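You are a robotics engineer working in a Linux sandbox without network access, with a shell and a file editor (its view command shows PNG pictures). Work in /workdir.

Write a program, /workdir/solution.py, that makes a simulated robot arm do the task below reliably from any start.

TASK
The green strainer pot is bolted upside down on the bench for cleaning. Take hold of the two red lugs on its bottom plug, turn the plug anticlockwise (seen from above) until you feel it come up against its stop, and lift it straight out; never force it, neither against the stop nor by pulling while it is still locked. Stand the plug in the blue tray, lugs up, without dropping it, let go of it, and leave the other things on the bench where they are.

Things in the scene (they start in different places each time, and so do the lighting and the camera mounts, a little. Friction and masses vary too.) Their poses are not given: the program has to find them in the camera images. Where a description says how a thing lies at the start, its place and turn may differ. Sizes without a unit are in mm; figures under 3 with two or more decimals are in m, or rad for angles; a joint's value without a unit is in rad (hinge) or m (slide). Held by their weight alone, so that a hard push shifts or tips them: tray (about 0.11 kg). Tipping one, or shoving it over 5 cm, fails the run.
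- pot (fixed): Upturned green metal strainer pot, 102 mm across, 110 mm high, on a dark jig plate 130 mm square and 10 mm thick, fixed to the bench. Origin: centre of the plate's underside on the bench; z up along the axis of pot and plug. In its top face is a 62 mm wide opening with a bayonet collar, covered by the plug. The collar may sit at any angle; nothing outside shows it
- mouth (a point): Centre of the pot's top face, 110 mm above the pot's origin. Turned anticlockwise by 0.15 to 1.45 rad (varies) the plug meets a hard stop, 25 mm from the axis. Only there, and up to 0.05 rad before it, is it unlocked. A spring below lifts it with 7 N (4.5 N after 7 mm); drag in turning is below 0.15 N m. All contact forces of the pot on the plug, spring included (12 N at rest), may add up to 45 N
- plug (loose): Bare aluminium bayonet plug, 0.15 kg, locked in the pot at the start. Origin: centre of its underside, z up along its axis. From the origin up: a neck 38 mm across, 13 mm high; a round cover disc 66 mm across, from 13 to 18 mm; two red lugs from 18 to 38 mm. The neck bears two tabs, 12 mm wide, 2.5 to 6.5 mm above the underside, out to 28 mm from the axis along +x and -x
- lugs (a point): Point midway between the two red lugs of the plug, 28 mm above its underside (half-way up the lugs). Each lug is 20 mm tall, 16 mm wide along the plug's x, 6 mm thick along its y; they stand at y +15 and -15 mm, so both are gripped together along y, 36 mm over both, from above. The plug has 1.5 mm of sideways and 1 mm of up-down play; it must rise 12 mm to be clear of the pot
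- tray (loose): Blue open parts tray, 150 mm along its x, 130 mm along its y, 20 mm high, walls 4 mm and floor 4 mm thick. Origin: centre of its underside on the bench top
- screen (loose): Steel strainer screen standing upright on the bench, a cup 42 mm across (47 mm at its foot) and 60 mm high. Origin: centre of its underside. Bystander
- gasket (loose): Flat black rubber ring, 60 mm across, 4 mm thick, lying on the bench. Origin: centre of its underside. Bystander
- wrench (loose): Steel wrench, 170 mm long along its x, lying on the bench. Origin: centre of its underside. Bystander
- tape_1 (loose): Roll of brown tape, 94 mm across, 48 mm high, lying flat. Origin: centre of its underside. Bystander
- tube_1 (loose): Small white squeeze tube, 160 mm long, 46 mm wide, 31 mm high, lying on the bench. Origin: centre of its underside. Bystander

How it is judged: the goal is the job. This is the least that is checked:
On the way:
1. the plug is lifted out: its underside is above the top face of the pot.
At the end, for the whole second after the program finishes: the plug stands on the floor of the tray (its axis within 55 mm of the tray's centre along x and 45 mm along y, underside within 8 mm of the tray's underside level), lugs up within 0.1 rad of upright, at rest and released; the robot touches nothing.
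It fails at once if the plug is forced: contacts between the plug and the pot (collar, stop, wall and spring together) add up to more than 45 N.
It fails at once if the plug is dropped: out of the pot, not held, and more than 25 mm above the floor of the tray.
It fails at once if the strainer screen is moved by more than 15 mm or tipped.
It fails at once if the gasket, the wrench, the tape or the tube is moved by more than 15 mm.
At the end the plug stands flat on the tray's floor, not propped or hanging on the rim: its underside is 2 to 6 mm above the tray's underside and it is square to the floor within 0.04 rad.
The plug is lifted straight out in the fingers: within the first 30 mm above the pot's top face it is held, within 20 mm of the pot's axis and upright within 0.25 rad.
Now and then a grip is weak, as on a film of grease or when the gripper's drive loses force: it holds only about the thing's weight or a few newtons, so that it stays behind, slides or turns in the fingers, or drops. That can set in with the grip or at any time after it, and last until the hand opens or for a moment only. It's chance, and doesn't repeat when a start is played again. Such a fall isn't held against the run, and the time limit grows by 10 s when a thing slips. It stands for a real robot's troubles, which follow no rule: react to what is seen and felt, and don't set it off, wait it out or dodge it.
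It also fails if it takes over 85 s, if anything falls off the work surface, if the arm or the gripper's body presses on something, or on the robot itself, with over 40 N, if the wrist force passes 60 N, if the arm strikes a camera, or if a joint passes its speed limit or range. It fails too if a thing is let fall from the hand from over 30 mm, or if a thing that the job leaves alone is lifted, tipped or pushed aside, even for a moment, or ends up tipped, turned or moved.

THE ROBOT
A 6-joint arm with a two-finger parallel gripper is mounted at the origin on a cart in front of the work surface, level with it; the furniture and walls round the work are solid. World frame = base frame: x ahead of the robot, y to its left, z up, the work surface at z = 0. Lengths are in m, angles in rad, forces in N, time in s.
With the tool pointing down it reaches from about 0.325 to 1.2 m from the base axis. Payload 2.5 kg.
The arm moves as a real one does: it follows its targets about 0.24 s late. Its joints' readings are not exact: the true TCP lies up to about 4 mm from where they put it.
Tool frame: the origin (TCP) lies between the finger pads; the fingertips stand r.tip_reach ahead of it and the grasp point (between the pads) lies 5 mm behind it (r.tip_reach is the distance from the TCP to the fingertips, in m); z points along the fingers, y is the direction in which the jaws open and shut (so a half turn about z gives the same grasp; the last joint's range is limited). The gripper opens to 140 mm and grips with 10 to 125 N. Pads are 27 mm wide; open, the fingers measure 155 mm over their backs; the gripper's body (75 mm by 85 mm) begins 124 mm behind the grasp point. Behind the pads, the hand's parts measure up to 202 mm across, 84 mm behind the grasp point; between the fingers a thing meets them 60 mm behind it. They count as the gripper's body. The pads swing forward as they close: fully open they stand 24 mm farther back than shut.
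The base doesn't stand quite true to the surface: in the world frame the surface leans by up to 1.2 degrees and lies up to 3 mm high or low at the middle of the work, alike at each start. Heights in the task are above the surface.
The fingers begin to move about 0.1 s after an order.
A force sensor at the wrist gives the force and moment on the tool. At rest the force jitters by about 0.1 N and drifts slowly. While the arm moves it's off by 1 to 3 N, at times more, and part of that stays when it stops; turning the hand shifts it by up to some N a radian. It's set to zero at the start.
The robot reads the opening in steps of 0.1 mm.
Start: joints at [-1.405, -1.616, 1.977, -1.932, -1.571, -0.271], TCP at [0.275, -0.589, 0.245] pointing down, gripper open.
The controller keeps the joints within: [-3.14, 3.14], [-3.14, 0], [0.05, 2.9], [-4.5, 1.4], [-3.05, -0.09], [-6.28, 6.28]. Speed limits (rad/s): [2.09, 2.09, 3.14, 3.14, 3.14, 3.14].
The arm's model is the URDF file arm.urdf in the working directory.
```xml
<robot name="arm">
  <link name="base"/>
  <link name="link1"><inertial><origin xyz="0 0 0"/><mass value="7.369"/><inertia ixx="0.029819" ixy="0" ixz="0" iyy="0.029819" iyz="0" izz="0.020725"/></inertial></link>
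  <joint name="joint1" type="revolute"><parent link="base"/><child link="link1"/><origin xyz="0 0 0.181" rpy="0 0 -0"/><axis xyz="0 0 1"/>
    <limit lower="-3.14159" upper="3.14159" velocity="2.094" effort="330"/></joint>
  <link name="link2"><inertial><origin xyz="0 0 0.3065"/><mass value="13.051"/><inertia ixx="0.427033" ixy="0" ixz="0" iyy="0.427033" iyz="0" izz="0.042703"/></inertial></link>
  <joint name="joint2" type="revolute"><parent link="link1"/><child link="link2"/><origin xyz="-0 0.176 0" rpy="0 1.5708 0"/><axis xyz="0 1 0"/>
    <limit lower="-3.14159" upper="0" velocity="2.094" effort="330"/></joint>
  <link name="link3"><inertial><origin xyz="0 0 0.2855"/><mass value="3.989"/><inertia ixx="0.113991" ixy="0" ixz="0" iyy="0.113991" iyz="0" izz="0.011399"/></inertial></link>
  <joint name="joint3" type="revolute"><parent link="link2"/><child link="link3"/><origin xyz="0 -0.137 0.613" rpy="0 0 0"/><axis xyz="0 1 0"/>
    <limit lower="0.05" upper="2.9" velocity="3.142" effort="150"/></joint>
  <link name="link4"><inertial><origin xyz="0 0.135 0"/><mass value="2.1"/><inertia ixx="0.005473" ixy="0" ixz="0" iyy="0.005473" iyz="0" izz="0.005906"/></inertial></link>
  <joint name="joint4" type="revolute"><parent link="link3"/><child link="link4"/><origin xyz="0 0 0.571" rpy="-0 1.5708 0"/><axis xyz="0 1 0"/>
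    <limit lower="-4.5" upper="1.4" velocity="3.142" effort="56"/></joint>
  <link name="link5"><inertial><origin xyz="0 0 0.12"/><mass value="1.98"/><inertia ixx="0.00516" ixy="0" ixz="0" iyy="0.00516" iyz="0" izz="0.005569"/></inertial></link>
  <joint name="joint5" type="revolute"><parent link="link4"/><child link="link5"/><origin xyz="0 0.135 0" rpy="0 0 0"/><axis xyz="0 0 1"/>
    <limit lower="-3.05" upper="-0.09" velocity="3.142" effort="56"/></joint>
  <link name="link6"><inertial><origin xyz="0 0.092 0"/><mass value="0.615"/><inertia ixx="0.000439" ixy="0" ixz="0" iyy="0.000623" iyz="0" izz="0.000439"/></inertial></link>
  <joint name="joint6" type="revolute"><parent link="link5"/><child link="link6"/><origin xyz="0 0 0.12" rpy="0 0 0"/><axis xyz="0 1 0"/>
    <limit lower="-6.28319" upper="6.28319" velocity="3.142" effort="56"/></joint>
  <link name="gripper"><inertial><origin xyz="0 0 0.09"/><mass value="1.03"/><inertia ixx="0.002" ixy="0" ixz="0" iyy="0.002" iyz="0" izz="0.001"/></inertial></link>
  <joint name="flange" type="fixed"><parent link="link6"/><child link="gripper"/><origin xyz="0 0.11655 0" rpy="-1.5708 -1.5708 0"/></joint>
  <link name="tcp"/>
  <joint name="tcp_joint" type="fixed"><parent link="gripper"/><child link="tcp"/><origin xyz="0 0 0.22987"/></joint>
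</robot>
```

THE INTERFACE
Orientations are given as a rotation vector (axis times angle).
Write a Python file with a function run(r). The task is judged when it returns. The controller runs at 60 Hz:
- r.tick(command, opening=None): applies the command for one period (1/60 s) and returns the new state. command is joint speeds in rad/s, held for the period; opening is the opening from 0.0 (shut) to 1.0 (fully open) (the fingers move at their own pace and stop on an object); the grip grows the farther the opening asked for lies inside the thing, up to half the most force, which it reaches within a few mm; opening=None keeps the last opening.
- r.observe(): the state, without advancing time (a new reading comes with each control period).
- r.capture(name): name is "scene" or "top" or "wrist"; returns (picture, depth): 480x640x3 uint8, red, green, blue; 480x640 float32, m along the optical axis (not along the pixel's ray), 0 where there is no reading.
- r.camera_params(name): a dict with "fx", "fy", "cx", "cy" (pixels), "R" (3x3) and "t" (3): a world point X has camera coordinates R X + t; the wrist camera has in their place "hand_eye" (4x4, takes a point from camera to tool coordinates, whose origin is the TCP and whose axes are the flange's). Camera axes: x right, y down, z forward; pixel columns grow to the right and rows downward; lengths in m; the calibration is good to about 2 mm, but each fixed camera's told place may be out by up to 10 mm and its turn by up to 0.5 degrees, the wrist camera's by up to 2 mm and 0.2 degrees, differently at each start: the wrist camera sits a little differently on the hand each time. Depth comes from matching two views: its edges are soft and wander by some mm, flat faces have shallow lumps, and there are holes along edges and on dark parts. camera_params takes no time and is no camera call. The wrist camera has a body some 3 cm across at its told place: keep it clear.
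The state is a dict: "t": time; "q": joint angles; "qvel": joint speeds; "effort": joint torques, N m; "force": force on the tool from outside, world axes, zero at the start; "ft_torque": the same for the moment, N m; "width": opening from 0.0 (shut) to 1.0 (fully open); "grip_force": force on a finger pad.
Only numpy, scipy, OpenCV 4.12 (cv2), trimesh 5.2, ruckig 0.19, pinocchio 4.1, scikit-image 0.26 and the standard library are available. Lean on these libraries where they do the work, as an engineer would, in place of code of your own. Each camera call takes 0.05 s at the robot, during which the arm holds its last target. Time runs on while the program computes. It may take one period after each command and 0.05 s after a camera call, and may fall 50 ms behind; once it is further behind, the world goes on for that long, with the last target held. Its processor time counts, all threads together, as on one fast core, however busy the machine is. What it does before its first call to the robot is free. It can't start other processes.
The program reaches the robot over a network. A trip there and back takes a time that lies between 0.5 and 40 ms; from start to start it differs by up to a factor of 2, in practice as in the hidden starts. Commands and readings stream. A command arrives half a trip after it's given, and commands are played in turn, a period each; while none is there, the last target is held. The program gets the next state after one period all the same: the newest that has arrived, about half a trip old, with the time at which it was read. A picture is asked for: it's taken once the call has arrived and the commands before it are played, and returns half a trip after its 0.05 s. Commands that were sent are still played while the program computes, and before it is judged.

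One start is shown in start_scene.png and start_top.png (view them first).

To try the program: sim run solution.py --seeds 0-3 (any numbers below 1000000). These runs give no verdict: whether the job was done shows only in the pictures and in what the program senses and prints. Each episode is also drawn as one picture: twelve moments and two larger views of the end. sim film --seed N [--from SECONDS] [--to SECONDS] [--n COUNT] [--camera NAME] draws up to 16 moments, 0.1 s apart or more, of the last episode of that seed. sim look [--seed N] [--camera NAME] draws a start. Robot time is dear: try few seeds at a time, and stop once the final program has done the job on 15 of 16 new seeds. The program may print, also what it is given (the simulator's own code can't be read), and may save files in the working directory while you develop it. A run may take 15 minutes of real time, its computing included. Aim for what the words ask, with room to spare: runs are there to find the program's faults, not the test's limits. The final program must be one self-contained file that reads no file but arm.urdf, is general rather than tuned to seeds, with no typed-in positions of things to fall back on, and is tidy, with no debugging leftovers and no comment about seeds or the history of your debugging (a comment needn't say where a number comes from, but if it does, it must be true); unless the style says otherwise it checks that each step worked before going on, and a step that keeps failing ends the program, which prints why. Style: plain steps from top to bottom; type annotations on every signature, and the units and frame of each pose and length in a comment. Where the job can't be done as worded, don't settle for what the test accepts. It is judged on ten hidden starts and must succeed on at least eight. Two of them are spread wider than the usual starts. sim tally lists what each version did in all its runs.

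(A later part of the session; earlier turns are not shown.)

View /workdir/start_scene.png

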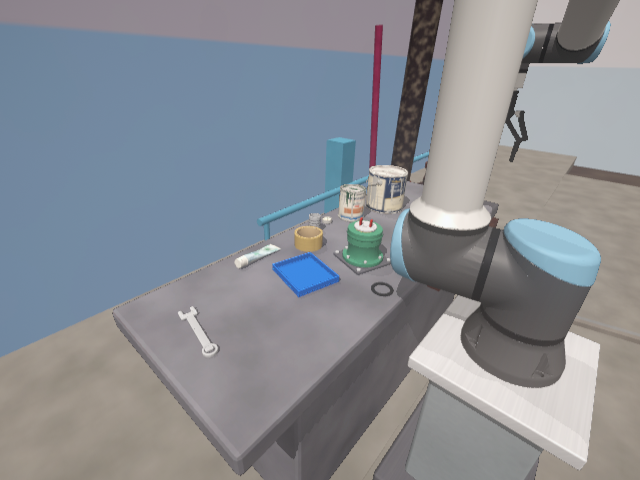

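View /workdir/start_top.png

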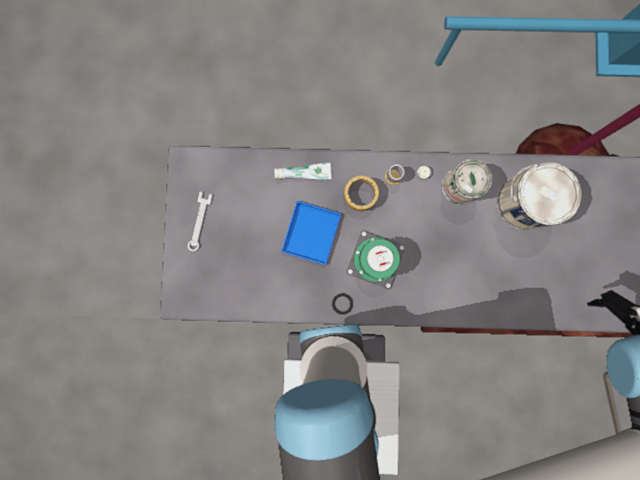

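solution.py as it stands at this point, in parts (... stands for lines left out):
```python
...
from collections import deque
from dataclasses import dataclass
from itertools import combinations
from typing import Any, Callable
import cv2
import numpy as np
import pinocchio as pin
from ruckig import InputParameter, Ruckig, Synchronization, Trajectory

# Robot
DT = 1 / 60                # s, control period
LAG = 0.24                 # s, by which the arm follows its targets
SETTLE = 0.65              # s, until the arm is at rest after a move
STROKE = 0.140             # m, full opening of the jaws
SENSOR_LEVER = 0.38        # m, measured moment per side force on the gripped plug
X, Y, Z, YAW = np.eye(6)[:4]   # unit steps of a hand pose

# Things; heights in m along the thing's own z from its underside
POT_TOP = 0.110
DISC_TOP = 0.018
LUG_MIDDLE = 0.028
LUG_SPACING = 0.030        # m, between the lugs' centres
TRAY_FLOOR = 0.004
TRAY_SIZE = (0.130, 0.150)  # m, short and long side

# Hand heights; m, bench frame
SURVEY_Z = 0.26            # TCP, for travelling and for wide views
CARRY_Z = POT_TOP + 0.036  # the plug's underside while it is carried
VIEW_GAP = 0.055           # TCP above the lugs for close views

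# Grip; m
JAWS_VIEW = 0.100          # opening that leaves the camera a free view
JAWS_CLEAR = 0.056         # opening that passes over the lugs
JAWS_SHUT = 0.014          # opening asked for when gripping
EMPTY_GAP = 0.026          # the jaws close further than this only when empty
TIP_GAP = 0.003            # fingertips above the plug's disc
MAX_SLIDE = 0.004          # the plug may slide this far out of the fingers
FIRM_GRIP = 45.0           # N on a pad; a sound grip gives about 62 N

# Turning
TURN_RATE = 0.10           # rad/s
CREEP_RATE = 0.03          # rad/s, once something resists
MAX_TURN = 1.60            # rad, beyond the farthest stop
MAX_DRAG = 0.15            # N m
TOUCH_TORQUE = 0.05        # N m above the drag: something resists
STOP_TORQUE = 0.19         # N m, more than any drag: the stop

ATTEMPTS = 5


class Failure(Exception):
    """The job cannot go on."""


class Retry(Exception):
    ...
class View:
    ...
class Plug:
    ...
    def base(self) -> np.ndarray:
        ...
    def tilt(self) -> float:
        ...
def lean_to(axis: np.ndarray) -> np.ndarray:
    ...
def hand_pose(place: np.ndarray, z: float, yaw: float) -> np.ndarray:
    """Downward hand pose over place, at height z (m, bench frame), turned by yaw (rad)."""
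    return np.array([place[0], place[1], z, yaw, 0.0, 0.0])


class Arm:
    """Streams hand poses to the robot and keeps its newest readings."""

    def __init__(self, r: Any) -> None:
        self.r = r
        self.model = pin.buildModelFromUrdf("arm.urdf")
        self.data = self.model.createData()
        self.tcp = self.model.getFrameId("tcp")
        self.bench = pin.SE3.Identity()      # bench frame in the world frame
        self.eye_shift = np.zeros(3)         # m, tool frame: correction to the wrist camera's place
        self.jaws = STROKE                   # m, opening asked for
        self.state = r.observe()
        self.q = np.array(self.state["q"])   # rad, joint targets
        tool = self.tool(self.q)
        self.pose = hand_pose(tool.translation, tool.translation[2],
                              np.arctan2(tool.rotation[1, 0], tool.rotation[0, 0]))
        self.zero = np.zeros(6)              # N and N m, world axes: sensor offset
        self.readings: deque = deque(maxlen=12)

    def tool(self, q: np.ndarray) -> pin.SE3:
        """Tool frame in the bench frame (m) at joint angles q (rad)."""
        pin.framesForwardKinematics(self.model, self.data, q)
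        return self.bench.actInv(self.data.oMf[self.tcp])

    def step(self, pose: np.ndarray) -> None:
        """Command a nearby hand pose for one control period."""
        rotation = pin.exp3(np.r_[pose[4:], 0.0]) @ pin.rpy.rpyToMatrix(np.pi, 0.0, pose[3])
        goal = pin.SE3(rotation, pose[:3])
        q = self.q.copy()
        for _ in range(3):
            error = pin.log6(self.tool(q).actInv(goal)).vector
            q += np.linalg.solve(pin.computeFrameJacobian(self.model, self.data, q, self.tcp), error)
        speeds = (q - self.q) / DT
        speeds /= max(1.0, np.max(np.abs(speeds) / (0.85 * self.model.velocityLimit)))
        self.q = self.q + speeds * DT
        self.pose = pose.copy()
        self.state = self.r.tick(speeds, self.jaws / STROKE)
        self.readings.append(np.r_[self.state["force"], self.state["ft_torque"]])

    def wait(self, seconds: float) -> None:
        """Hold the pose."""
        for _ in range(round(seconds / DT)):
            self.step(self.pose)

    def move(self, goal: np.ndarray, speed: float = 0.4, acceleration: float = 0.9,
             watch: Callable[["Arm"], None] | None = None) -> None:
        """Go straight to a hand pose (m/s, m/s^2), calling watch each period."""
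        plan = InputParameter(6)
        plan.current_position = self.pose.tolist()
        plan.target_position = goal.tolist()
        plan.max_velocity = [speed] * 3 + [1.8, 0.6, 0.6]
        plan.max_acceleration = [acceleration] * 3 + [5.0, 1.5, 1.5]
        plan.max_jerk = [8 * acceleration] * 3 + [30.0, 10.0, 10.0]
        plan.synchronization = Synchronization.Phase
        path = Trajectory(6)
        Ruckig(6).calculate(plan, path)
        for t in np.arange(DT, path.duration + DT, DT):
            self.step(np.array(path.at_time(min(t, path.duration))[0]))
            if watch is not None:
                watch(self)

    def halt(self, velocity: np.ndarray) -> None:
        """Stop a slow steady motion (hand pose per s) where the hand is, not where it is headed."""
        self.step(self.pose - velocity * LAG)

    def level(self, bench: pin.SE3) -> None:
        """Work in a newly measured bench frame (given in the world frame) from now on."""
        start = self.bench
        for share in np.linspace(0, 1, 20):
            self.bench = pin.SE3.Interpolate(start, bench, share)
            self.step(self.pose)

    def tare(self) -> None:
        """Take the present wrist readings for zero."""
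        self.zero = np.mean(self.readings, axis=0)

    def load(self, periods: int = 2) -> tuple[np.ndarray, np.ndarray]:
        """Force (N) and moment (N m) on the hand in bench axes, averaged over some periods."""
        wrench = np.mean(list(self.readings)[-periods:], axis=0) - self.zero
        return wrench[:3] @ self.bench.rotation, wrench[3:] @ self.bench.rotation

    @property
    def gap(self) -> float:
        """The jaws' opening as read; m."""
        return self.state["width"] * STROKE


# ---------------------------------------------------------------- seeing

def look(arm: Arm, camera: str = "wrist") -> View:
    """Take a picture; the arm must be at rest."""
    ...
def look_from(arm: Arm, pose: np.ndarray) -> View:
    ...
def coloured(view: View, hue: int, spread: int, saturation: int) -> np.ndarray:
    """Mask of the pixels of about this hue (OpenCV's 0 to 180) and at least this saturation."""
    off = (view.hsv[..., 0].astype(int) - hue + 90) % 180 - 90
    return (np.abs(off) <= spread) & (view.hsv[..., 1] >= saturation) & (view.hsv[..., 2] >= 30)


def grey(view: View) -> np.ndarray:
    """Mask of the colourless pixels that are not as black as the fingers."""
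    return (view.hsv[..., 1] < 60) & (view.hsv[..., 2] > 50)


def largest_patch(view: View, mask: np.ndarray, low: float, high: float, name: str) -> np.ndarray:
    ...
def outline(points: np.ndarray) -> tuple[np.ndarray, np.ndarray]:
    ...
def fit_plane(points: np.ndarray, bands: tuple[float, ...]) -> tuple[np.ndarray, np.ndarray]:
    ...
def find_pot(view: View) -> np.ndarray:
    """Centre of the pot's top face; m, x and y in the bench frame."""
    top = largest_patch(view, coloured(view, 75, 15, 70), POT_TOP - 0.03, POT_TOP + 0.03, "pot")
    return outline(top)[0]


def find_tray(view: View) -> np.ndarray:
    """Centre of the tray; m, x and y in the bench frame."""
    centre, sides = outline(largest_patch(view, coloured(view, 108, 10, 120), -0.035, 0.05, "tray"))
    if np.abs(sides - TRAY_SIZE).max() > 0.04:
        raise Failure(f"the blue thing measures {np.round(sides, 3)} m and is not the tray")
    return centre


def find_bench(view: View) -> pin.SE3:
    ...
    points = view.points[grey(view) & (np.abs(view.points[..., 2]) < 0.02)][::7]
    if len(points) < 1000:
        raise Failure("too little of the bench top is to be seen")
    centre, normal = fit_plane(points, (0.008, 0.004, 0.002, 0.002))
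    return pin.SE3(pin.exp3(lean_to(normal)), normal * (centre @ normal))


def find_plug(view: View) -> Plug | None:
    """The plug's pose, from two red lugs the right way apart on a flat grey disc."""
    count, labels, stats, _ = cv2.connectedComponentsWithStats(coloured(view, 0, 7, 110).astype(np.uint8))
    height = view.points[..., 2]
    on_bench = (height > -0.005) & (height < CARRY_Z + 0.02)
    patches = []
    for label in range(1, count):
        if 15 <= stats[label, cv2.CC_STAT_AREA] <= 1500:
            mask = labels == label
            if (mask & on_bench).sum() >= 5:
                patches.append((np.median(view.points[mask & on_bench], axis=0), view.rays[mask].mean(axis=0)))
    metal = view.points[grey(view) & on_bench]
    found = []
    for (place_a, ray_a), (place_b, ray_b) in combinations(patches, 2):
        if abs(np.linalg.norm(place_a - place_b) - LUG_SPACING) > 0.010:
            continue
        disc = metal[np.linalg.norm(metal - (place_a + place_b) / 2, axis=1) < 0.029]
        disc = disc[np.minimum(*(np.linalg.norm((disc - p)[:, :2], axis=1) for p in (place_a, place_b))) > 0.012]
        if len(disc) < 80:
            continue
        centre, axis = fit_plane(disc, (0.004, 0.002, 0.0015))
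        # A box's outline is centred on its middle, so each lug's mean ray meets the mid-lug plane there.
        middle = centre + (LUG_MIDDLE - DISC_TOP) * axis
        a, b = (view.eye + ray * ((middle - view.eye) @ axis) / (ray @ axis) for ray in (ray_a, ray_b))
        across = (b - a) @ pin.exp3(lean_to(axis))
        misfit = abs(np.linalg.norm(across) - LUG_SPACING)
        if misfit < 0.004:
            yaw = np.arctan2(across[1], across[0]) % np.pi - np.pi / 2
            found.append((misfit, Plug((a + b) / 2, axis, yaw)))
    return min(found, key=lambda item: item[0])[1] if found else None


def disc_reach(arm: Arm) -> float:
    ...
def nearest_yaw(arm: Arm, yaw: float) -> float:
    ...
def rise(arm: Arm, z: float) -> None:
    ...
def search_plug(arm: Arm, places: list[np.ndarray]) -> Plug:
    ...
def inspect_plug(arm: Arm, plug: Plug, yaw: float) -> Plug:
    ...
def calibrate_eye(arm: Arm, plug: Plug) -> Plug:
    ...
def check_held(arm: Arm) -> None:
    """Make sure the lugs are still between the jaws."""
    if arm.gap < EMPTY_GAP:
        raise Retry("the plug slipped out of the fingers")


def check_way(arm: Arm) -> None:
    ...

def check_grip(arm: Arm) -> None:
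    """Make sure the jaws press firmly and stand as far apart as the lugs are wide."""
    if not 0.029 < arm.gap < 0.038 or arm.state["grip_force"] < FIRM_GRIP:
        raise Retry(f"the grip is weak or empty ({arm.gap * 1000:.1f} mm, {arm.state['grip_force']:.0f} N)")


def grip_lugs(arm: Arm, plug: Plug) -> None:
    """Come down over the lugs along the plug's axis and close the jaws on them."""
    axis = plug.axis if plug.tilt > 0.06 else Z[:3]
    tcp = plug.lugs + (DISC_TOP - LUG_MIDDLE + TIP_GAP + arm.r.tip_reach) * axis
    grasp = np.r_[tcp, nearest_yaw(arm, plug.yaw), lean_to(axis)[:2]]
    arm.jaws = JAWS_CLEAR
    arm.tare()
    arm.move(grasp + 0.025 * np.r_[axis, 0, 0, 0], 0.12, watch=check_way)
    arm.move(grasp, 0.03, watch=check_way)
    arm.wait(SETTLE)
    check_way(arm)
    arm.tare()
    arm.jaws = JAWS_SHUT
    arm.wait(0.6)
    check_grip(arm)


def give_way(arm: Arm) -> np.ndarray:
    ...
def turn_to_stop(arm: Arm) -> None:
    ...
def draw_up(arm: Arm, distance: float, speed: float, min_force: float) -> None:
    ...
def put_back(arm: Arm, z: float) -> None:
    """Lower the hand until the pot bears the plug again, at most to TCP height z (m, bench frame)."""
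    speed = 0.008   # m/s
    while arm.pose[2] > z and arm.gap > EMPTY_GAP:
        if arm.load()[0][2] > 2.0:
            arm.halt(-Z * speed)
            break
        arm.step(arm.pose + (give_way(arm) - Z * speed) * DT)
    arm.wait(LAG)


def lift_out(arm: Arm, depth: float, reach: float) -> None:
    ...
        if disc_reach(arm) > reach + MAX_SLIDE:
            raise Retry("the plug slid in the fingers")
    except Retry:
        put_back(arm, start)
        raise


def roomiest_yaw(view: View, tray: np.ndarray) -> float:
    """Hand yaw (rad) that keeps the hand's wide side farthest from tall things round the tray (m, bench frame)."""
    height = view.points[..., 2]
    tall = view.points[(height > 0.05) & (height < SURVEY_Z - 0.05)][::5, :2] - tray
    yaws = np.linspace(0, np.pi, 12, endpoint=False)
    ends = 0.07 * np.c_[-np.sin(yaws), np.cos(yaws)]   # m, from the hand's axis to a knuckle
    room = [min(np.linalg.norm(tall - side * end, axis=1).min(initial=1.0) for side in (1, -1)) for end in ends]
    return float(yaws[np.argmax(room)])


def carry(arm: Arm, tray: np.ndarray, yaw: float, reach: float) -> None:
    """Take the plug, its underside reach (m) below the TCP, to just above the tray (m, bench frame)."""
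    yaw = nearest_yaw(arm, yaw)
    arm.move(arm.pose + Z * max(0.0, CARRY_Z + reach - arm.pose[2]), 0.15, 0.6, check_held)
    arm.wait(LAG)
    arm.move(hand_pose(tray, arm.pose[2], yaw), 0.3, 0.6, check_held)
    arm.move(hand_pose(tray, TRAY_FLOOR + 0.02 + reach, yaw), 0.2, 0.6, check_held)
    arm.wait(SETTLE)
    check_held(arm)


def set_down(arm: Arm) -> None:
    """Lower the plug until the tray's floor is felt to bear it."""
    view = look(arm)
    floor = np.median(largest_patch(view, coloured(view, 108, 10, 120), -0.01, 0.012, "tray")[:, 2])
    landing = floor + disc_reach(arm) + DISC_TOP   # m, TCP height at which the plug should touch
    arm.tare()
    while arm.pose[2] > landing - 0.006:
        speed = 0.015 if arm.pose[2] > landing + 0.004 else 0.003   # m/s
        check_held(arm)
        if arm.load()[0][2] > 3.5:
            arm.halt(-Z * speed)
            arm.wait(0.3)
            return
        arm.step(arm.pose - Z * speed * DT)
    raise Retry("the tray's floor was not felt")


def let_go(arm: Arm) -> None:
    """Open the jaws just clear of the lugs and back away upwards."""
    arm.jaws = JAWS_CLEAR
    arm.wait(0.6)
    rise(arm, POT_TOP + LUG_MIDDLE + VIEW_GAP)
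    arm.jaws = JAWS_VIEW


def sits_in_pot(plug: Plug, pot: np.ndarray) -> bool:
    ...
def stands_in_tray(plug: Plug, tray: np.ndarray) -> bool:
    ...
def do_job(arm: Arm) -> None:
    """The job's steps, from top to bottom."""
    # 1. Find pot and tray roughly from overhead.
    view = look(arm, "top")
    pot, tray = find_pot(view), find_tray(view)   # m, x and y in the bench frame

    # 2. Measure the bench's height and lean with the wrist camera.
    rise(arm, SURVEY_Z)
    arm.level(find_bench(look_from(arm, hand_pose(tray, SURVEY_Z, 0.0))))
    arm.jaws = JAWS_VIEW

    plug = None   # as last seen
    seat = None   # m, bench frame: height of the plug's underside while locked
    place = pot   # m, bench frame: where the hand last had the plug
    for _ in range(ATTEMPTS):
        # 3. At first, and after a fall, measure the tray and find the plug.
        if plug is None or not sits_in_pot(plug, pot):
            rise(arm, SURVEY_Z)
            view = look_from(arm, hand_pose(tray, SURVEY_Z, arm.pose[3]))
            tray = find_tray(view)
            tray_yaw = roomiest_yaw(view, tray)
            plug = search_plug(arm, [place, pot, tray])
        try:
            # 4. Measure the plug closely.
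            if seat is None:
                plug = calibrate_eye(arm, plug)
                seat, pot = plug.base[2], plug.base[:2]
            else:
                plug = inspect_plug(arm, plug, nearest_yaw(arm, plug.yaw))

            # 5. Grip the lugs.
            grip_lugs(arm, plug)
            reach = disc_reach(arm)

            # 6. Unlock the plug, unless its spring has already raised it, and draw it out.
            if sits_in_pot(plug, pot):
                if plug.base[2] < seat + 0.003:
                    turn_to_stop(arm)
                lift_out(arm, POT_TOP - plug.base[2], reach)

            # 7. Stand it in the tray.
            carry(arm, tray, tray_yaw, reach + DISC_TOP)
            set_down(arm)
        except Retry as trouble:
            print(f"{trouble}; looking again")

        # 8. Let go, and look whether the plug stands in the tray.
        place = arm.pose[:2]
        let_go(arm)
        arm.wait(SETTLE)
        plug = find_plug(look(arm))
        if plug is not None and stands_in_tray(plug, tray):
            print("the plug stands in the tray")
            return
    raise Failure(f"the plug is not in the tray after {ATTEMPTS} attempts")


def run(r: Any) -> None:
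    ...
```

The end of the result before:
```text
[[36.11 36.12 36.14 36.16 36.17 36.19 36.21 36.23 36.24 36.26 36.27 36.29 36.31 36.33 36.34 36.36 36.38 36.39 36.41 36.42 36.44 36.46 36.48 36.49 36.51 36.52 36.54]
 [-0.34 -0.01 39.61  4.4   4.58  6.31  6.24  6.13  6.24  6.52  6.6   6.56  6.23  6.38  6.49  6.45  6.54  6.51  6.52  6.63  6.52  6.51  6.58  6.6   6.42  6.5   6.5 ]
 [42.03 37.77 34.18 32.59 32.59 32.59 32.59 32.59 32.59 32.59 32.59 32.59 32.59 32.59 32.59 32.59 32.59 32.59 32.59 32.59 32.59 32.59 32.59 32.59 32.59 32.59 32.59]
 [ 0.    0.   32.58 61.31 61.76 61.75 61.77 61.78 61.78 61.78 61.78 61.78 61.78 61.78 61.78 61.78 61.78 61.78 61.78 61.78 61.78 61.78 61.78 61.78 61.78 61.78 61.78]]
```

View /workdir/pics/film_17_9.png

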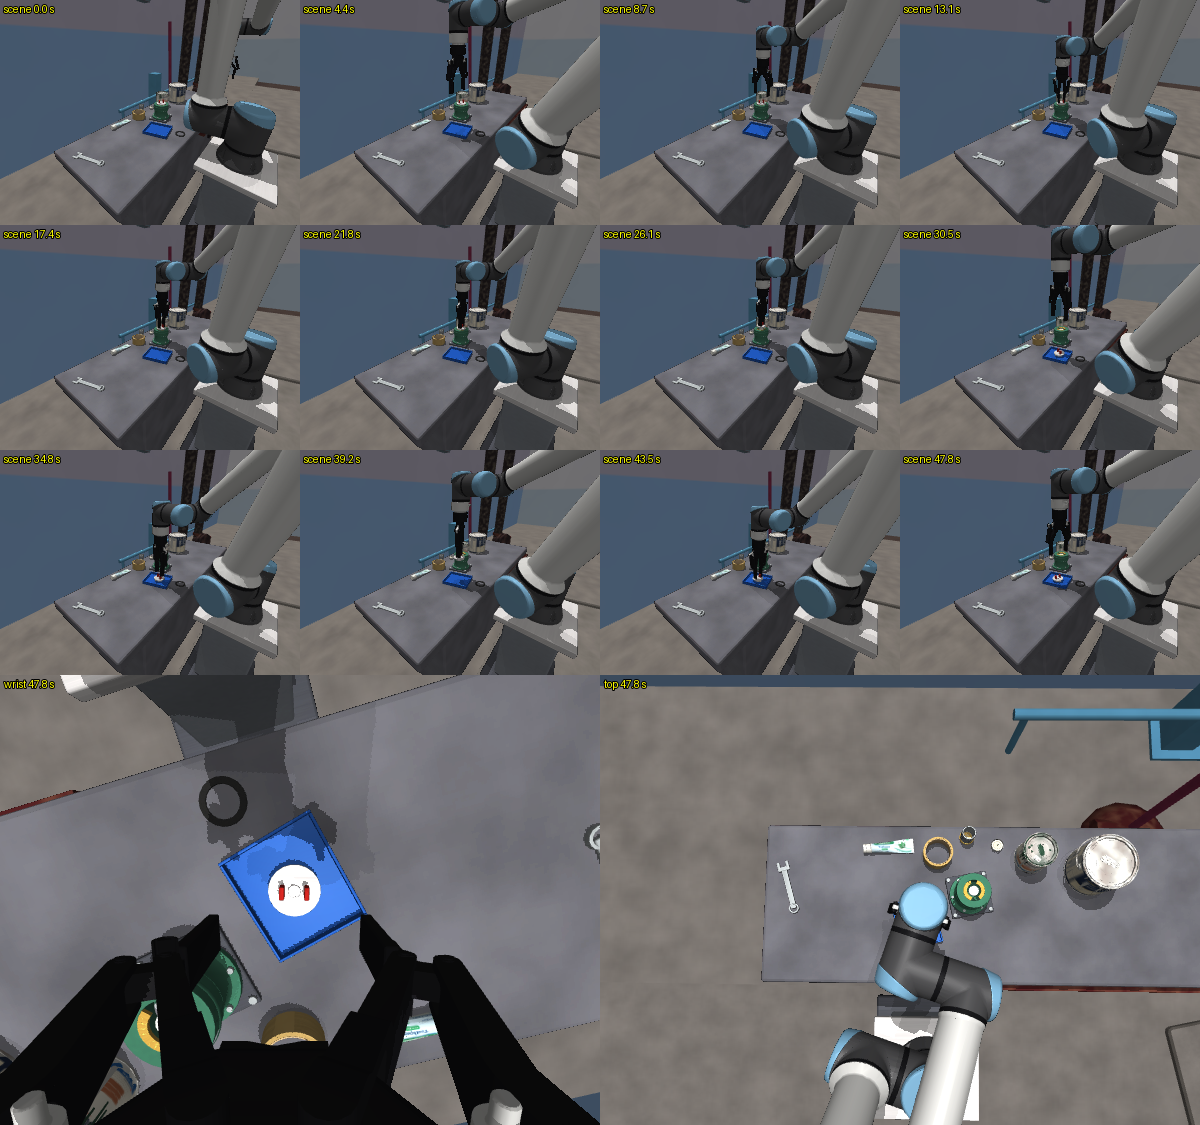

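```bash
cd /workdir; python - <<'E'
import pickle,numpy as np,cv2
L,ev,sh=pickle.load(open(f'data/21006.pkl','rb'))
cv2.imwrite('m.png',[s for s in sh if abs(s[3]['t']-29.7)<.2][0][1][0][...,::-1])
s=open('solution.py').read()
s=s.replace('''    arm.jaws = JAWS_SHUT
    arm.wait(0.6)
''','''    while arm.jaws > JAWS_SHUT:
        arm.jaws -= JAWS_RATE * DT
        arm.step(arm.pose)
    arm.wait(0.2)
''').replace('EMPTY_GAP =','JAWS_RATE = 0.04           # m/s; shut at full speed, the pads knock the plug down\nEMPTY_GAP =',1)
open('solution.py','w').write(s)
E
for t in 1.25 1.4 1.5; do echo '{"inject":["carry",'$t',0.3,0.3]}' > cfg.json; sim run dev.py --seeds 1 | grep -v -e find_tray; done
```

View /workdir/m.png

```text
seed 1: ran (46.53 s)
  peaks (forces smoothed over 0.04 s; joint_speed as a share of its limit): {'wrist_N': 7.44, 'joint_speed': 0.57}
  printed:
       7.0 find_plug (array([ 485.9, -123.8,   99.1]), 'tilt 0.011 yaw -0.467')
       8.5 find_plug (array([ 486.9, -123.1,   98.9]), 'tilt 0.014 yaw -0.469')
       11.5 find_plug (array([ 489.1, -129. ,   99.1]), 'tilt 0.011 yaw -0.471')
       14.9 disc_reach 0.0174
    felt the stop after 0.29 rad
       23.1 disc_reach 0.0173
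       INJECT 24.375
    the plug slipped out of the fingers; looking again
       26.5 find_plug (array([482.8, -96.4, 110.5]), 'tilt 0.004 yaw 0.180')
       30.7 find_plug (array([483. , -97. , 110.6]), 'tilt 0.012 yaw 0.179')
       32.3 find_plug (array([481.9, -96.2, 110.5]), 'tilt 0.013 yaw 0.180')
       35.7 disc_reach 0.0175
       40.1 disc_reach 0.0175
       45.2 find_plug (array([418. , 222.1,   4.3]), 'tilt 0.006 yaw -1.067')
    the plug stands in the tray
       grip_lugs 11.5-14.9 Fz -0.6..5.2 side 1.8 Tz -0.009..0.012
       turn_to_stop 14.9-20.2 Fz 2.8..5.1 side 6.5 Tz -0.208..0.026
       lift_out 20.2-23.1 Fz -2.6..4.8 side 1.3 Tz -0.010..0.028
       grip_lugs 32.3-35.7 Fz -0.4..6.8 side 1.5 Tz -0.009..0.013
       set_down 40.0-43.0 Fz -1.8..5.8 side 1.3 Tz -0.012..0.011
       tag 97677
seed 1 drawn, picture: /workdir/pics/film_18_1.png
1 run
seed 1: ran (53.72 s)
  peaks (forces smoothed over 0.04 s; joint_speed as a share of its limit): {'wrist_N': 10.82, 'joint_speed': 0.66}
  printed:
       7.0 find_plug (array([ 485.9, -123.8,   99.1]), 'tilt 0.011 yaw -0.467')
       8.5 find_plug (array([ 486.9, -123.1,   98.9]), 'tilt 0.014 yaw -0.469')
       11.5 find_plug (array([ 489.1, -129. ,   99.1]), 'tilt 0.011 yaw -0.471')
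    the grip is weak or empty (35.6 mm, 8 N); looking again
       16.8 find_plug (array([ 488.5, -126.2,   99. ]), 'tilt 0.008 yaw -0.476')
       17.9 find_plug (array([ 488.4, -125.9,   99. ]), 'tilt 0.011 yaw -0.480')
       21.3 disc_reach 0.0175
    felt the stop after 0.29 rad
       29.4 disc_reach 0.0174
       INJECT 30.8083
    the plug slipped out of the fingers; looking again
       33.0 find_plug (array([4.183e+02, 1.270e+02, 2.000e-01]), 'tilt 0.012 yaw 0.130')
       36.9 find_plug (array([4.176e+02, 1.259e+02, 2.000e-01]), 'tilt 0.029 yaw 0.110')
       38.5 find_plug (array([418.9, 127.4,   0. ]), 'tilt 0.005 yaw 0.130')
       42.5 disc_reach 0.0174
       47.3 disc_reach 0.0174
       52.4 find_plug (array([417. , 244.8,   4.4]), 'tilt 0.006 yaw -1.317')
    the plug stands in the tray
       grip_lugs 11.5-14.8 Fz -1.4..5.1 side 1.8 Tz -0.009..0.029
       grip_lugs 17.9-21.3 Fz -0.5..5.3 side 1.8 Tz -0.009..0.020
       turn_to_stop 21.3-26.5 Fz 3.3..5.5 side 6.0 Tz -0.205..0.020
       lift_out 26.5-29.4 Fz -2.4..5.1 side 1.3 Tz -0.013..0.019
       grip_lugs 38.5-42.5 Fz -0.9..10.4 side 2.1 Tz -0.013..0.008
       set_down 47.2-50.1 Fz -1.8..6.6 side 1.5 Tz -0.010..0.010
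       tag 97677
seed 1 drawn, picture: /workdir/pics/film_19_1.png
1 run
seed 1: ran (70.58 s)
  peaks (forces smoothed over 0.04 s; joint_speed as a share of its limit): {'wrist_N': 10.86, 'joint_speed': 0.57}
  printed:
       7.0 find_plug (array([ 485.9, -123.8,   99.1]), 'tilt 0.011 yaw -0.467')
       8.5 find_plug (array([ 486.9, -123.1,   98.9]), 'tilt 0.014 yaw -0.469')
       11.5 find_plug (array([ 489.1, -129. ,   99.1]), 'tilt 0.011 yaw -0.471')
       14.9 disc_reach 0.0174
    felt the stop after 0.29 rad
       23.1 disc_reach 0.0173
       INJECT 24.625
    the plug slipped out of the fingers; looking again
       26.8 find_plug (array([475.7, -16. ,   0.6]), 'tilt 0.010 yaw -0.041')
       30.5 find_plug (array([476. , -16.4,   0.7]), 'tilt 0.005 yaw -0.029')
       32.2 find_plug (array([ 4.744e+02, -1.580e+01,  2.000e-01]), 'tilt 0.008 yaw -0.039')
    the hand met something on the way to the lugs; looking again
       36.8 find_plug (array([ 4.744e+02, -1.570e+01,  3.000e-01]), 'tilt 0.012 yaw -0.037')
       41.3 find_plug (array([ 4.739e+02, -1.620e+01,  4.000e-01]), 'tilt 0.018 yaw -0.040')
       42.8 find_plug (array([ 4.744e+02, -1.580e+01,  1.000e-01]), 'tilt 0.006 yaw -0.059')
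    the hand met something on the way to the lugs; looking again
       47.4 find_plug (array([ 4.742e+02, -1.570e+01,  3.000e-01]), 'tilt 0.007 yaw -0.043')
       51.8 find_plug (array([ 4.741e+02, -1.550e+01,  3.000e-01]), 'tilt 0.006 yaw -0.040')
       53.3 find_plug (array([ 4.744e+02, -1.600e+01,  3.000e-01]), 'tilt 0.010 yaw -0.067')
    the hand met something on the way to the lugs; looking again
       58.7 find_plug (array([474.3, -15.6,   0.5]), 'tilt 0.010 yaw -0.049')
       63.2 find_plug (array([ 4.742e+02, -1.590e+01,  2.000e-01]), 'tilt 0.009 yaw -0.050')
       64.7 find_plug (array([ 4.745e+02, -1.600e+01,  3.000e-01]), 'tilt 0.012 yaw -0.060')
    the hand met something on the way to the lugs; looking again
       69.3 find_plug (array([ 4.744e+02, -1.560e+01,  3.000e-01]), 'tilt 0.012 yaw -0.039')
    gave up: the plug is not in the tray after 5 attempts
       grip_lugs 11.5-14.9 Fz -0.6..5.2 side 1.8 Tz -0.009..0.012
       turn_to_stop 14.9-20.2 Fz 2.8..5.1 side 6.5 Tz -0.208..0.026
       lift_out 20.2-23.1 Fz -2.6..4.8 side 1.3 Tz -0.010..0.028
       grip_lugs 32.2-34.6 Fz -2.7..6.0 side 7.7 Tz -0.130..0.012
       grip_lugs 42.8-45.1 Fz -2.2..4.3 side 5.8 Tz -0.112..0.011
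       grip_lugs 53.3-56.5 Fz -2.3..3.8 side 5.5 Tz -0.116..0.008
       grip_lugs 64.7-67.0 Fz -2.4..3.7 side 5.6 Tz -0.104..0.009
       tag 97677
seed 1 drawn, picture: /workdir/pics/film_20_1.png
1 run
```

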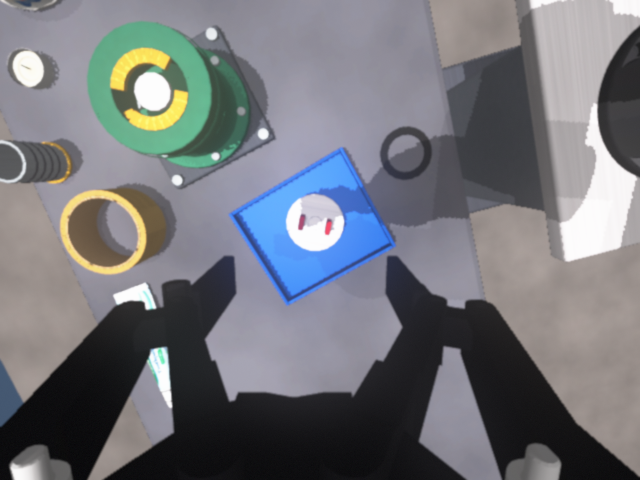

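```bash
cd /workdir; cat > off.py <<'E'
import pickle,glob,numpy as np,cv2,pinocchio as pin, solution as S
def views(tag):
    L,ev,sh=pickle.load(open(tag,'rb'))
    for n,o,p,st,B,es in sh:
        class R:
            tip_reach=.014
            def observe(s): return st
            def capture(s,n): return o
            def camera_params(s,n): return p
        a=S.Arm(R()); a.bench=pin.SE3(B); a.eye_shift=es
        yield n,st,o[0],S.look(a,n),a
E
python - <<'E'
from off import *
for n,st,rgb,v,a in views('data/21006.pkl'):
    if abs(st['t']-29.7)<.2:
        np.set_printoptions(linewidth=200)
        for c in range(3): print(v.hsv[212:236:2,296:336,c])
        m=S.coloured(v,0,7,110); g=S.grey(v)
        o=np.hstack([rgb[180:260,275:355,::-1],np.dstack([g*255,g*255,(m|g)*255]).astype(np.uint8)[180:260,275:355]])
        A=cv2.resize(o,None,fx=6,fy=6,interpolation=0)
    if abs(st['t']-4)<.7:
        z=v.points[...,2]; T=((z>.05)&(z<.21)); B=rgb[...,::-1].copy(); B[T]=(0,0,255)
cv2.imwrite('m.png',np.hstack([A,B]))
E
```

View /workdir/m.png

```text
[[120 120 120 135 128 130 132 131 129 127 126 129 127 129 128 127 129 129 129 131 131 129 129 129 128 129 129 129 128 130 126 127 129 129 129 128 127 129 129 127]
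 [120 120 120 130 137 141 143 142 139 134 128 127 128 129 129 127 128 128 129 127 127 132 132 129 129 127 129 129 129 129 129 129 127 129 129 129 132 129 132 129]
 [120 120 120 146 161 163 162 159 153 139 128 128 127 129 126 126 124 126 126 126 126 128 128 129 130 130 130 132 129 128 129 129 131 129 131 129 129 126 127 129]
 [120 120 143 162 167 168 168 167 163 143 129 126 126 128 126 126 128 129 128 133 132 130 128 128 128 129 129 132 129 132 139 148 148 144 138 133 127 127 131 126]
 [120 150 150 166 168 168 168 166 160 139 128 126 126 129 130 131 131 130 133 131 130 130 130 129 129 128 130 125 130 143 150 156 156 156 153 144 133 129 128 126]
 [120 135 153 167 168 168 168 165 149 129 127 126 128 129 131 132 130 135 135 134 132 130 125 128 130 120 120 120 120 145 166 171 173 173 174 171 158 132 126 135]
 [135 143 162 167 168 168 167 163 143 128 128 124 128 129 129 130 131 127 128 128 128 128 120 120 120 120 120 150 135 160 173 174 174 174 174 173 156 130 128 120]
 [150 150 166 168 168 167 166 160 139 128 128 129 127 128 125 128 120 135 120 120 120 120 120 120 120 120 120 135 150 168 174 174 175 174 174 170 144 125 135 120]
 [150 159 170 168 168 167 165 153 150 120 120 120 120 120 120 120 120 120 120 120 120 120 120 120 120 120 120 150 150 172 174 174 174 174 173 163 133 132 138 150]
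 [120 150 154 153 158 159 150 135 120 120 120 120 120 120 120 120 120 135 120 120 120 120 120 120 120 120 120 135 163 173 174 174 174 174 172 159 138 135 135 150]
 [120 120 120 120 120 120 120 120 120 120 120 120 120 120 120 120 120 120 120 120 120 120 120 120 120 120 120 150 169 174 174 174 174 174 169 150 150 150 150 150]
 [120 120 120 120 120 120 120 120 120 120 120 120 120 120 120 120 120 120 120 120 120 120 120 120 120 120 120 150 165 172 174 174 174 170 160 150 120   0 150 150]]
[[  1   1   1   2   4  10  18  16  15  15  16  15  15  15  14  15  16  16  16  16  16  15  16  16  18  16  15  16  18  18  16  15  17  17  17  18  15  16  16  16]
 [  1   1   1   3  10  30  38  35  31  22  18  15  14  15  15  15  14  14  16  15  15  15  15  15  15  15  16  15  15  16  16  15  15  15  15  15  15  15  15  15]
 [  1   1   1   7  46 103 115 104  67  33  20  19  15  16  16  18  18  17  18  17  18  18  18  17  14  14  14  15  15  14  15  15  16  15  16  15  16  16  15  11]
 [  1   1   4  33  95 136 141 131  87  33  22  19  16  18  18  18  18  15  14  14  15  14  18  18  18  17  16  11   8   5   9  19  24  22  20  17  15  15   9   5]
 [  1   1   7  57 124 140 138 117  60  27  20  18  18  16  14  13  13  14  14  13  14  14  14  15  17  18  10   6   3   4  16  46  79  80  57  31  19  17   9   5]
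 [  1   2  12  74 133 139 133  99  35  22  21  18  18  15  13  11  10  11  11  13  11  10   6   4   3   4   3   1   1   6  47 125 161 167 157 102  31  15   5   2]
 [  2   4  36  99 136 137 128  82  30  19  13  16  19  16  15  14  13  10   9   9   9   4   1   1   1   1   2   1   2  13 100 168 174 174 158  99  25  10   4   1]
 [  1   6  57 122 137 134  99  36   9   4   4   8  10   9   6   4   3   2   1   1   1   1   1   1   1   1   1   2   4  46 135 172 173 171 142  67  17   6   2   1]
 [  1  10  74 128 131 118  62  11   1   1   1   1   1   1   1   1   1   1   1   1   1   1   1   1   1   1   1   1   6  79 160 174 174 163 117  40  18  15   5   1]
 [  1   2   7  10  13  14   6   2   1   1   1   1   1   1   1   1   1   2   1   1   1   1   1   1   1   1   1   2  15 104 168 174 172 146  77  11   5   4   2   1]
 [  1   1   1   1   1   1   1   1   1   1   1   1   1   1   1   1   1   1   1   1   1   1   1   1   1   1   1   2  26 119 170 171 157  94  20   2   1   1   1   1]
 [  1   1   1   1   1   1   1   1   1   1   1   1   1   1   1   1   1   1   1   1   1   1   1   1   1   1   1   1   8  52  93 105  87  26   3   1   1   0   1   1]]
[[254 254 254 254 250 229 218 218 220 220 221 220 220 220 220 220 220 220 220 219 219 218 218 218 218 218 217 217 217 217 217 216 216 215 215 215 214 212 212 211]
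 [254 254 254 252 233 177 154 159 173 195 216 221 221 221 221 221 220 220 220 220 220 219 219 219 219 219 219 218 218 218 218 217 217 215 215 215 214 214 214 214]
 [254 254 253 242 187 148 140 133 130 164 201 215 219 221 219 214 210 210 211 212 211 208 210 216 219 219 219 219 219 219 219 218 218 218 218 218 218 218 218 222]
 [254 254 249 219 177 171 172 164 152 162 194 210 218 217 213 213 217 221 222 222 222 220 217 212 212 215 219 223 237 245 235 201 180 183 196 208 215 218 224 243]
 [254 253 244 201 173 173 172 161 156 177 201 213 216 219 221 222 223 223 223 222 222 222 222 220 212 212 227 243 251 249 221 151 122 121 129 157 190 210 227 247]
 [254 252 233 186 172 172 167 155 159 194 210 213 216 222 223 223 223 223 223 224 224 231 243 249 249 248 250 253 253 245 202 184 209 224 218 192 183 217 243 253]
 [254 248 218 176 171 171 165 156 172 211 223 218 214 219 222 222 224 228 232 234 238 248 253 254 254 253 253 253 252 235 217 237 246 245 235 211 194 224 246 253]
 [253 244 201 172 170 168 168 196 237 250 249 238 233 234 242 249 251 252 253 254 254 254 254 254 254 254 254 254 248 228 229 244 246 242 227 201 211 240 252 254]
 [253 246 211 176 169 168 186 233 252 254 254 254 254 254 254 254 254 254 254 254 254 254 253 253 254 254 254 253 244 225 238 246 245 236 213 187 200 218 241 252]
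 [254 252 248 239 230 232 242 252 254 254 254 254 254 254 254 254 254 254 254 253 253 254 254 254 254 254 254 252 237 223 240 245 242 232 219 228 244 248 251 253]
 [254 254 254 254 254 254 254 254 254 254 254 254 254 254 254 254 254 254 254 254 254 254 254 254 254 254 254 251 241 236 243 241 234 230 241 251 253 253 253 253]
 [254 254 254 254 254 254 254 254 254 254 254 254 254 254 254 254 254 254 254 254 254 254 254 254 254 254 254 253 250 243 241 237 232 242 251 253 254 253 253 253]]
```

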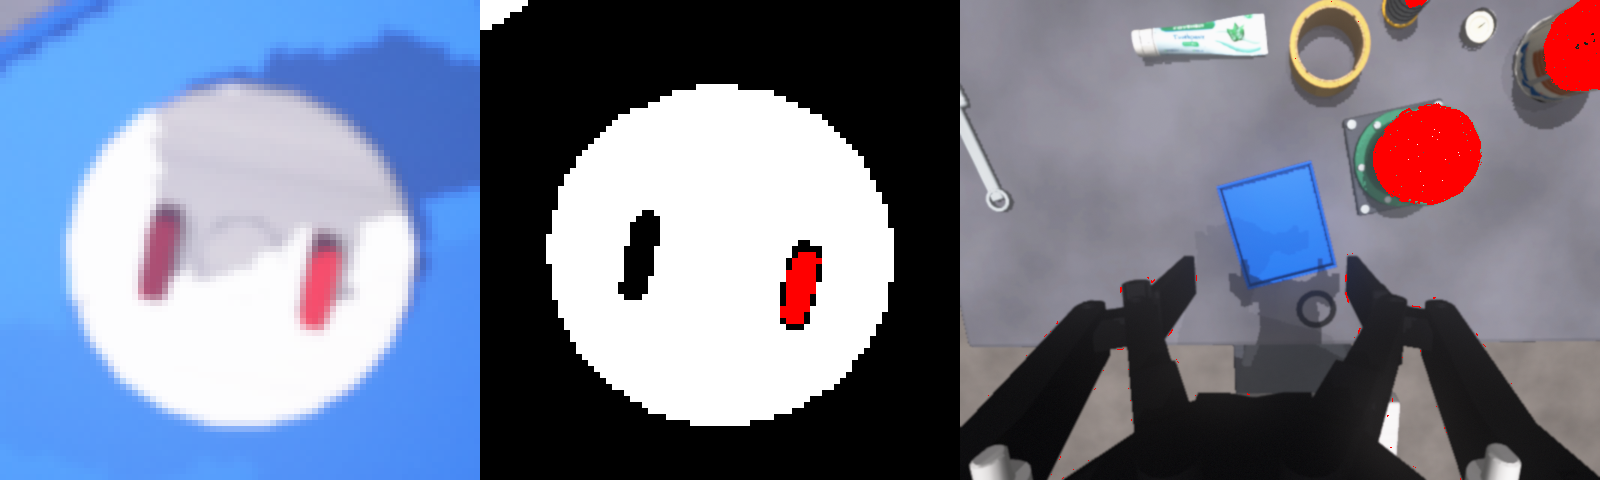

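```bash
cd /workdir; python - <<'E'
s=open('solution.py').read()
def rep(a,b):
    global s
    assert a in s,a
    s=s.replace(a,b)
rep('coloured(view, 0, 7, 110)','coloured(view, *RED)'); rep('coloured(view, 108, 10, 120)','coloured(view, *BLUE)'); rep('coloured(view, 75, 15, 70)','coloured(view, *GREEN)')
rep('ATTEMPTS = 5','''# Colours as (hue, spread of hue, least saturation); the tray's glow turns the red purplish
RED, GREEN, BLUE = (170, 18, 85), (75, 17, 70), (108, 12, 110)

ATTEMPTS = 5''')
rep('''    """Mask of the colourless pixels that are not as black as the fingers."""
    return (view.hsv[..., 1] < 60) & (view.hsv[..., 2] > 50)''','''    """Mask of the nearly colourless pixels."""
    return view.hsv[..., 1] < 70''')
rep(' & (view.hsv[..., 2] >= 30)',' & (view.hsv[..., 2] >= 20)')
rep('POT_TOP = 0.110\n','POT_TOP = 0.110\nPOT_RADIUS = 0.051\n')
rep("LUG_SPACING = 0.030        # m, between the lugs' centres\n","LUG_SPACING = 0.030        # m, between the lugs' centres\nOVER_LUGS = 0.036          # m, over both lugs\nLUG_WIDTH = 0.016          # m, of one lug, crosswise\n")
rep('# Things; heights in m along',"# Things; m, heights along")
a=s.index('JAWS_CLEAR ='); b=s.index('TIP_GAP =')
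s=s[:a]+'''JAWS_SPARE = 0.020         # the jaws open this much wider, and are asked shut this much narrower, than the lugs
JAWS_RATE = 0.04           # m/s; shut at full speed, the pads knock the plug down
'''+s[b:]
rep('X, Y, Z, YAW = np.eye(6)[:4]   # unit steps of a hand pose','''KNUCKLES = 0.075           # m, from the hand's axis to its widest part, jaws part open
Z, YAW = np.eye(6)[2:4]    # unit steps of a hand pose''')
rep('''        self.state = r.observe()
''','''        self.span = OVER_LUGS                # m, width of what the jaws are to grip
        self.state = r.observe()
''')
rep('self.r.tick(speeds, self.jaws / STROKE)','self.r.tick(speeds, max(self.jaws, 0.0) / STROKE)')
rep('''    def gap(self) -> float:
        """The jaws' opening as read; m."""
        return self.state["width"] * STROKE
''','''    def gap(self) -> float:
        """The jaws' opening as read; m."""
        return self.state["width"] * STROKE

    @property
    def empty(self) -> bool:
        """Whether the jaws have shut well past the width of what they were gripping."""
        return self.gap < self.span - 0.009
''')
rep('if arm.gap < EMPTY_GAP:','if arm.empty:'); rep('arm.gap > EMPTY_GAP','not arm.empty')
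rep('if not 0.029 < arm.gap < 0.038 or','if arm.empty or arm.gap > arm.span + 0.002 or')
a=s.index('def grip_lugs'); b=s.index('    arm.tare()\n    arm.move(grasp + 0.025')
s=s[:a]+'''def room(obstacles: np.ndarray, place: np.ndarray, yaw: float) -> float:
    """Least distance (m) from tall obstacles to the line between the knuckles.

    The hand is at this yaw (rad) over a plug with its underside at place (m, bench frame).
    """
    offsets = obstacles[obstacles[:, 2] > place[2] + 0.055, :2] - place[:2]
    along = np.array([-np.sin(yaw), np.cos(yaw)])
    nearest = np.outer(np.clip(offsets @ along, -KNUCKLES, KNUCKLES), along)
    return float(np.linalg.norm(offsets - nearest, axis=1).min(initial=1.0))


def choose_grip(plug: Plug, obstacles: np.ndarray) -> tuple[np.ndarray, float, float]:
    """Where to grip (m, bench frame), at which hand yaw (rad), and the width gripped (m).

    Both lugs, unless the plug has fallen where the hand has room only to take one crosswise.
    """
    both = (plug.lugs, plug.yaw, OVER_LUGS)
    if room(obstacles, plug.base, plug.yaw) > 0.022:
        return both
    to_lug = pin.exp3(lean_to(plug.axis)) @ np.array([-np.sin(plug.yaw), np.cos(plug.yaw), 0.0]) * LUG_SPACING / 2
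    grips = [both] + [(plug.lugs + side * to_lug, plug.yaw + np.pi / 2, LUG_WIDTH) for side in (1, -1)]
    return max(grips, key=lambda grip: room(obstacles, grip[0] - LUG_MIDDLE * plug.axis, grip[1]))


def grip_lugs(arm: Arm, plug: Plug, obstacles: np.ndarray) -> None:
    """Come down over the lugs along the plug's axis and close the jaws on them."""
    middle, yaw, arm.span = choose_grip(plug, obstacles)
    axis = plug.axis if plug.tilt > 0.06 else Z[:3]
    tcp = middle + (DISC_TOP - LUG_MIDDLE + TIP_GAP + arm.r.tip_reach) * axis   # m, bench frame
    grasp = np.r_[tcp, nearest_yaw(arm, yaw), lean_to(axis)[:2]]
    arm.jaws = arm.span + JAWS_SPARE
    arm.move(np.r_[grasp[:2], arm.pose[2], grasp[3:]])
    arm.wait(0.4)
'''+s[b:]
rep('while arm.jaws > JAWS_SHUT:','while arm.jaws > arm.span - JAWS_SPARE:')
rep('arm.jaws = JAWS_CLEAR','arm.jaws = arm.span + JAWS_SPARE')
a=s.index('def roomiest_yaw'); b=s.index('def carry')
s=s[:a]+s[b:]
rep('def carry(arm: Arm, tray: np.ndarray, yaw: float, reach: float)','def carry(arm: Arm, tray: np.ndarray, obstacles: np.ndarray, reach: float)')
rep('''    yaw = nearest_yaw(arm, yaw)
    arm.move(arm.pose + Z * max''','''    yaws = arm.pose[3] + np.pi / 12 * np.array(sorted(range(-5, 7), key=abs))   # rad, least turn first
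    yaw = nearest_yaw(arm, max(yaws, key=lambda y: min(room(obstacles, np.r_[tray, TRAY_FLOOR], y), 0.06)))
    arm.move(arm.pose + Z * max''')
rep('def find_plug','''def find_obstacles(view: View, pot: np.ndarray) -> np.ndarray:
    """Points (m, bench frame) on the tall things in view, and round the top of the pot."""
    height = view.points[..., 2]
    tall = ((height > 0.05) & (height < SURVEY_Z - 0.05)).astype(np.uint8)
    solid = cv2.morphologyEx(tall, cv2.MORPH_OPEN, np.ones((5, 5), np.uint8))   # drops the fingers' soft edges
    turn = np.linspace(0, 2 * np.pi, 48)
    rim = np.r_[pot, POT_TOP] + POT_RADIUS * np.c_[np.cos(turn), np.sin(turn), np.zeros_like(turn)]
    return np.vstack([view.points[solid > 0][::5], rim])


def find_plug''')
rep('''            tray_yaw = roomiest_yaw(view, tray)
            plug = search_plug(arm, [place, pot, tray])
''','''            obstacles = find_obstacles(view, pot)
            plug = search_plug(arm, [place, pot, tray])
''')
rep('grip_lugs(arm, plug)','grip_lugs(arm, plug, obstacles)'); rep('tray, tray_yaw, reach','tray, obstacles, reach')
open('solution.py','w').write(s)
E
python - <<'E'
from off import *
import time
np.set_printoptions(precision=3,suppress=True,linewidth=200)
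for f in sorted(glob.glob('data/[0-9]*.pkl')):
    out=[]
    for n,st,rgb,v,a in views(f):
        if n=='top':
            g=S.coloured(v,*S.GREEN)&(abs(v.points[...,2]-.11)<.03); b=S.coloured(v,*S.BLUE)&(abs(v.points[...,2])<.04)
            print(f,S.find_pot(v),S.find_tray(v),np.median(v.hsv[g],0),np.median(v.hsv[b],0),np.median(v.hsv[abs(v.points[...,2])<.01],0)); continue
        if st['width']>.6:
            t=time.time();p=S.find_plug(v)
            out.append('None' if p is None else '%s %.2f/%.3f'%((p.base*1e3).round(1),p.yaw,p.tilt))
        else: out.append('%.4f'%S.disc_reach(a))
    print('    ',' | '.join(out[:12]))
E
```

```text
data/03163.pkl [0.478 0.052] [ 0.52  -0.173] [ 76. 115. 148.] [106. 202. 213.] [123.  17. 139.]
     [469.9  52.9  99.5] -1.16/0.096 | None | [470.9  51.8  99. ] -1.26/0.002 | [473.   53.3  99.5] -1.27/0.005 | [473.1  47.5  99.6] -1.26/0.013 | 0.0172 | 0.0172 | 0.0172 | 0.0173 | [ 513.2 -167.9    4.5] 1.31/0.006
data/17601.pkl [ 0.483 -0.127] [0.429 0.143] [ 78. 118. 139.] [107. 185. 223.] [123.  20. 132.]
     [ 487.  -124.3  100.8] -1.03/0.016 | [ 485.3 -125.1   98.9] -1.03/0.016 | [ 482.5 -125.8   98.3] -1.05/0.008 | [ 483.8 -125.4   98.2] -1.04/0.011 | [ 483.  -128.1   98.2] -1.05/0.011 | 0.0174 | 0.0175 | 0.0175 | 0.0174 | [423.5 146.3   4. ] 1.33/0.008
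data/21006.pkl [ 0.541 -0.127] [0.45  0.036] [ 79. 116. 162.] [106. 161. 229.] [126.  17. 143.]
     [ 534.5 -129.2   98.9] -0.58/0.004 | [ 533.3 -130.4   99.2] -0.58/0.011 | [ 530.2 -128.6   98.4] -0.58/0.013 | [ 529.4 -127.6   98.8] -0.58/0.004 | [ 532.5 -130.1   98.8] -0.58/0.001 | 0.0174 | 0.0174 | [435.   24.6   4.7] 1.10/0.015 | [435.   23.7   4.7] 1.15/0.012 | [435.5  24.    4.5] 1.14/0.010 | [435.6  24.8   4.5] 1.11/0.012 | 0.0170
data/36521.pkl [ 0.446 -0.225] [0.445 0.126] [ 76. 111. 178.] [105. 171. 237.] [135.  14. 148.]
     None | None | [ 451.9 -226.7   98.5] -0.90/0.008 | [ 451.3 -227.4   98.3] -0.88/0.011 | [ 449.8 -226.8   98.4] -0.89/0.006 | [ 451.1 -226.9   98.5] -0.89/0.009 | None | [ 450.9 -227.7   98.6] -0.91/0.017 | [ 451.  -227.    98.4] -0.88/0.007 | 0.0175 | 0.0175 | 0.0176
data/62473.pkl [ 0.519 -0.191] [0.504 0.23 ] [ 78. 110. 159.] [106. 153. 229.] [125.  21. 143.]
     None | None | [ 516.9 -181.3   99.8] -0.76/0.012 | [ 517.6 -181.2   99.7] -0.77/0.014 | [ 517.5 -183.5   99.7] -0.77/0.007 | 0.0173 | 0.0173 | [474.4   4.1   0.5] -0.60/0.005 | [475.2   4.2   0.6] -0.59/0.014 | [474.2   4.1   0.9] -0.60/0.012 | [473.9   4.2   0.8] -0.59/0.016 | 0.0175
data/81050.pkl [0.45  0.118] [ 0.51  -0.137] [ 79. 106. 159.] [107. 169. 213.] [123.  23. 140.]
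     [447.9 123.9 100. ] -0.81/0.035 | [446.3 123.7  99.2] -0.84/0.020 | [448.7 123.9  99. ] -0.83/0.011 | [449.1 124.5  98.9] -0.83/0.006 | [450.7 121.5  99.1] -0.84/0.010 | [450.3 122.7  99. ] -0.82/0.008 | [450.5 117.6  99.4] -0.82/0.066 | [450.2 122.7  99. ] -0.82/0.019 | [450.5 123.   98.9] -0.83/0.008 | 0.0173 | 0.0173 | 0.0172
data/83724.pkl [0.473 0.088] [ 0.529 -0.161] [ 76. 108. 178.] [104. 187. 237.] [123.  17. 154.]
     [479.5  90.   94.7] -1.07/0.026 | [478.3  89.6  99.7] -1.09/0.013 | [480.8  87.7  99.8] -1.08/0.015 | [482.2  87.7 100.1] -1.07/0.004 | [481.7  85.  100.1] -1.07/0.004 | 0.0171 | 0.0172 | 0.0172 | 0.0172 | [ 538.6 -160.4    4.8] 1.29/0.013
data/84179.pkl [0.468 0.203] [ 0.424 -0.204] [ 74. 108. 171.] [106. 178. 225.] [155.  11. 150.]
     None | None | [467.6 208.3 100.1] -0.70/0.008 | [468.9 209.3 100.1] -0.70/0.017 | [469.4 204.8 100.2] -0.72/0.005 | 0.0175 | 0.0175 | 0.0174 | 0.0175 | [ 423.  -194.8    4.2] -1.55/0.007
data/85920.pkl [0.412 0.234] [ 0.589 -0.101] [ 75. 117. 146.] [107. 195. 212.] [128.  16. 139.]
     None | None | [402.5 232.3 100.4] -1.09/0.006 | [404.1 234.6 100.5] -1.10/0.012 | [405.6 229.7 100.4] -1.09/0.009 | 0.0173 | 0.0173 | 0.0174 | 0.0174 | [578.  -99.1   4.3] -1.04/0.012
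data/97677.pkl [ 0.483 -0.113] [0.409 0.233] [ 74. 111. 154.] [105. 192. 218.] [138.  10. 131.]
     None | None | [ 486.  -123.8   99.1] -0.48/0.010 | [ 486.7 -123.1   98.9] -0.47/0.014 | [ 488.6 -128.8   99.1] -0.47/0.010 | 0.0174 | 0.0174 | [475.6 -15.9   0.5] -0.04/0.008 | [476.  -15.3   0.5] -0.04/0.006 | [475.7 -16.3   0.7] -0.04/0.006 | [474.5 -15.8   0.2] -0.05/0.008 | [474.6 -15.8   0.3] -0.05/0.010
```

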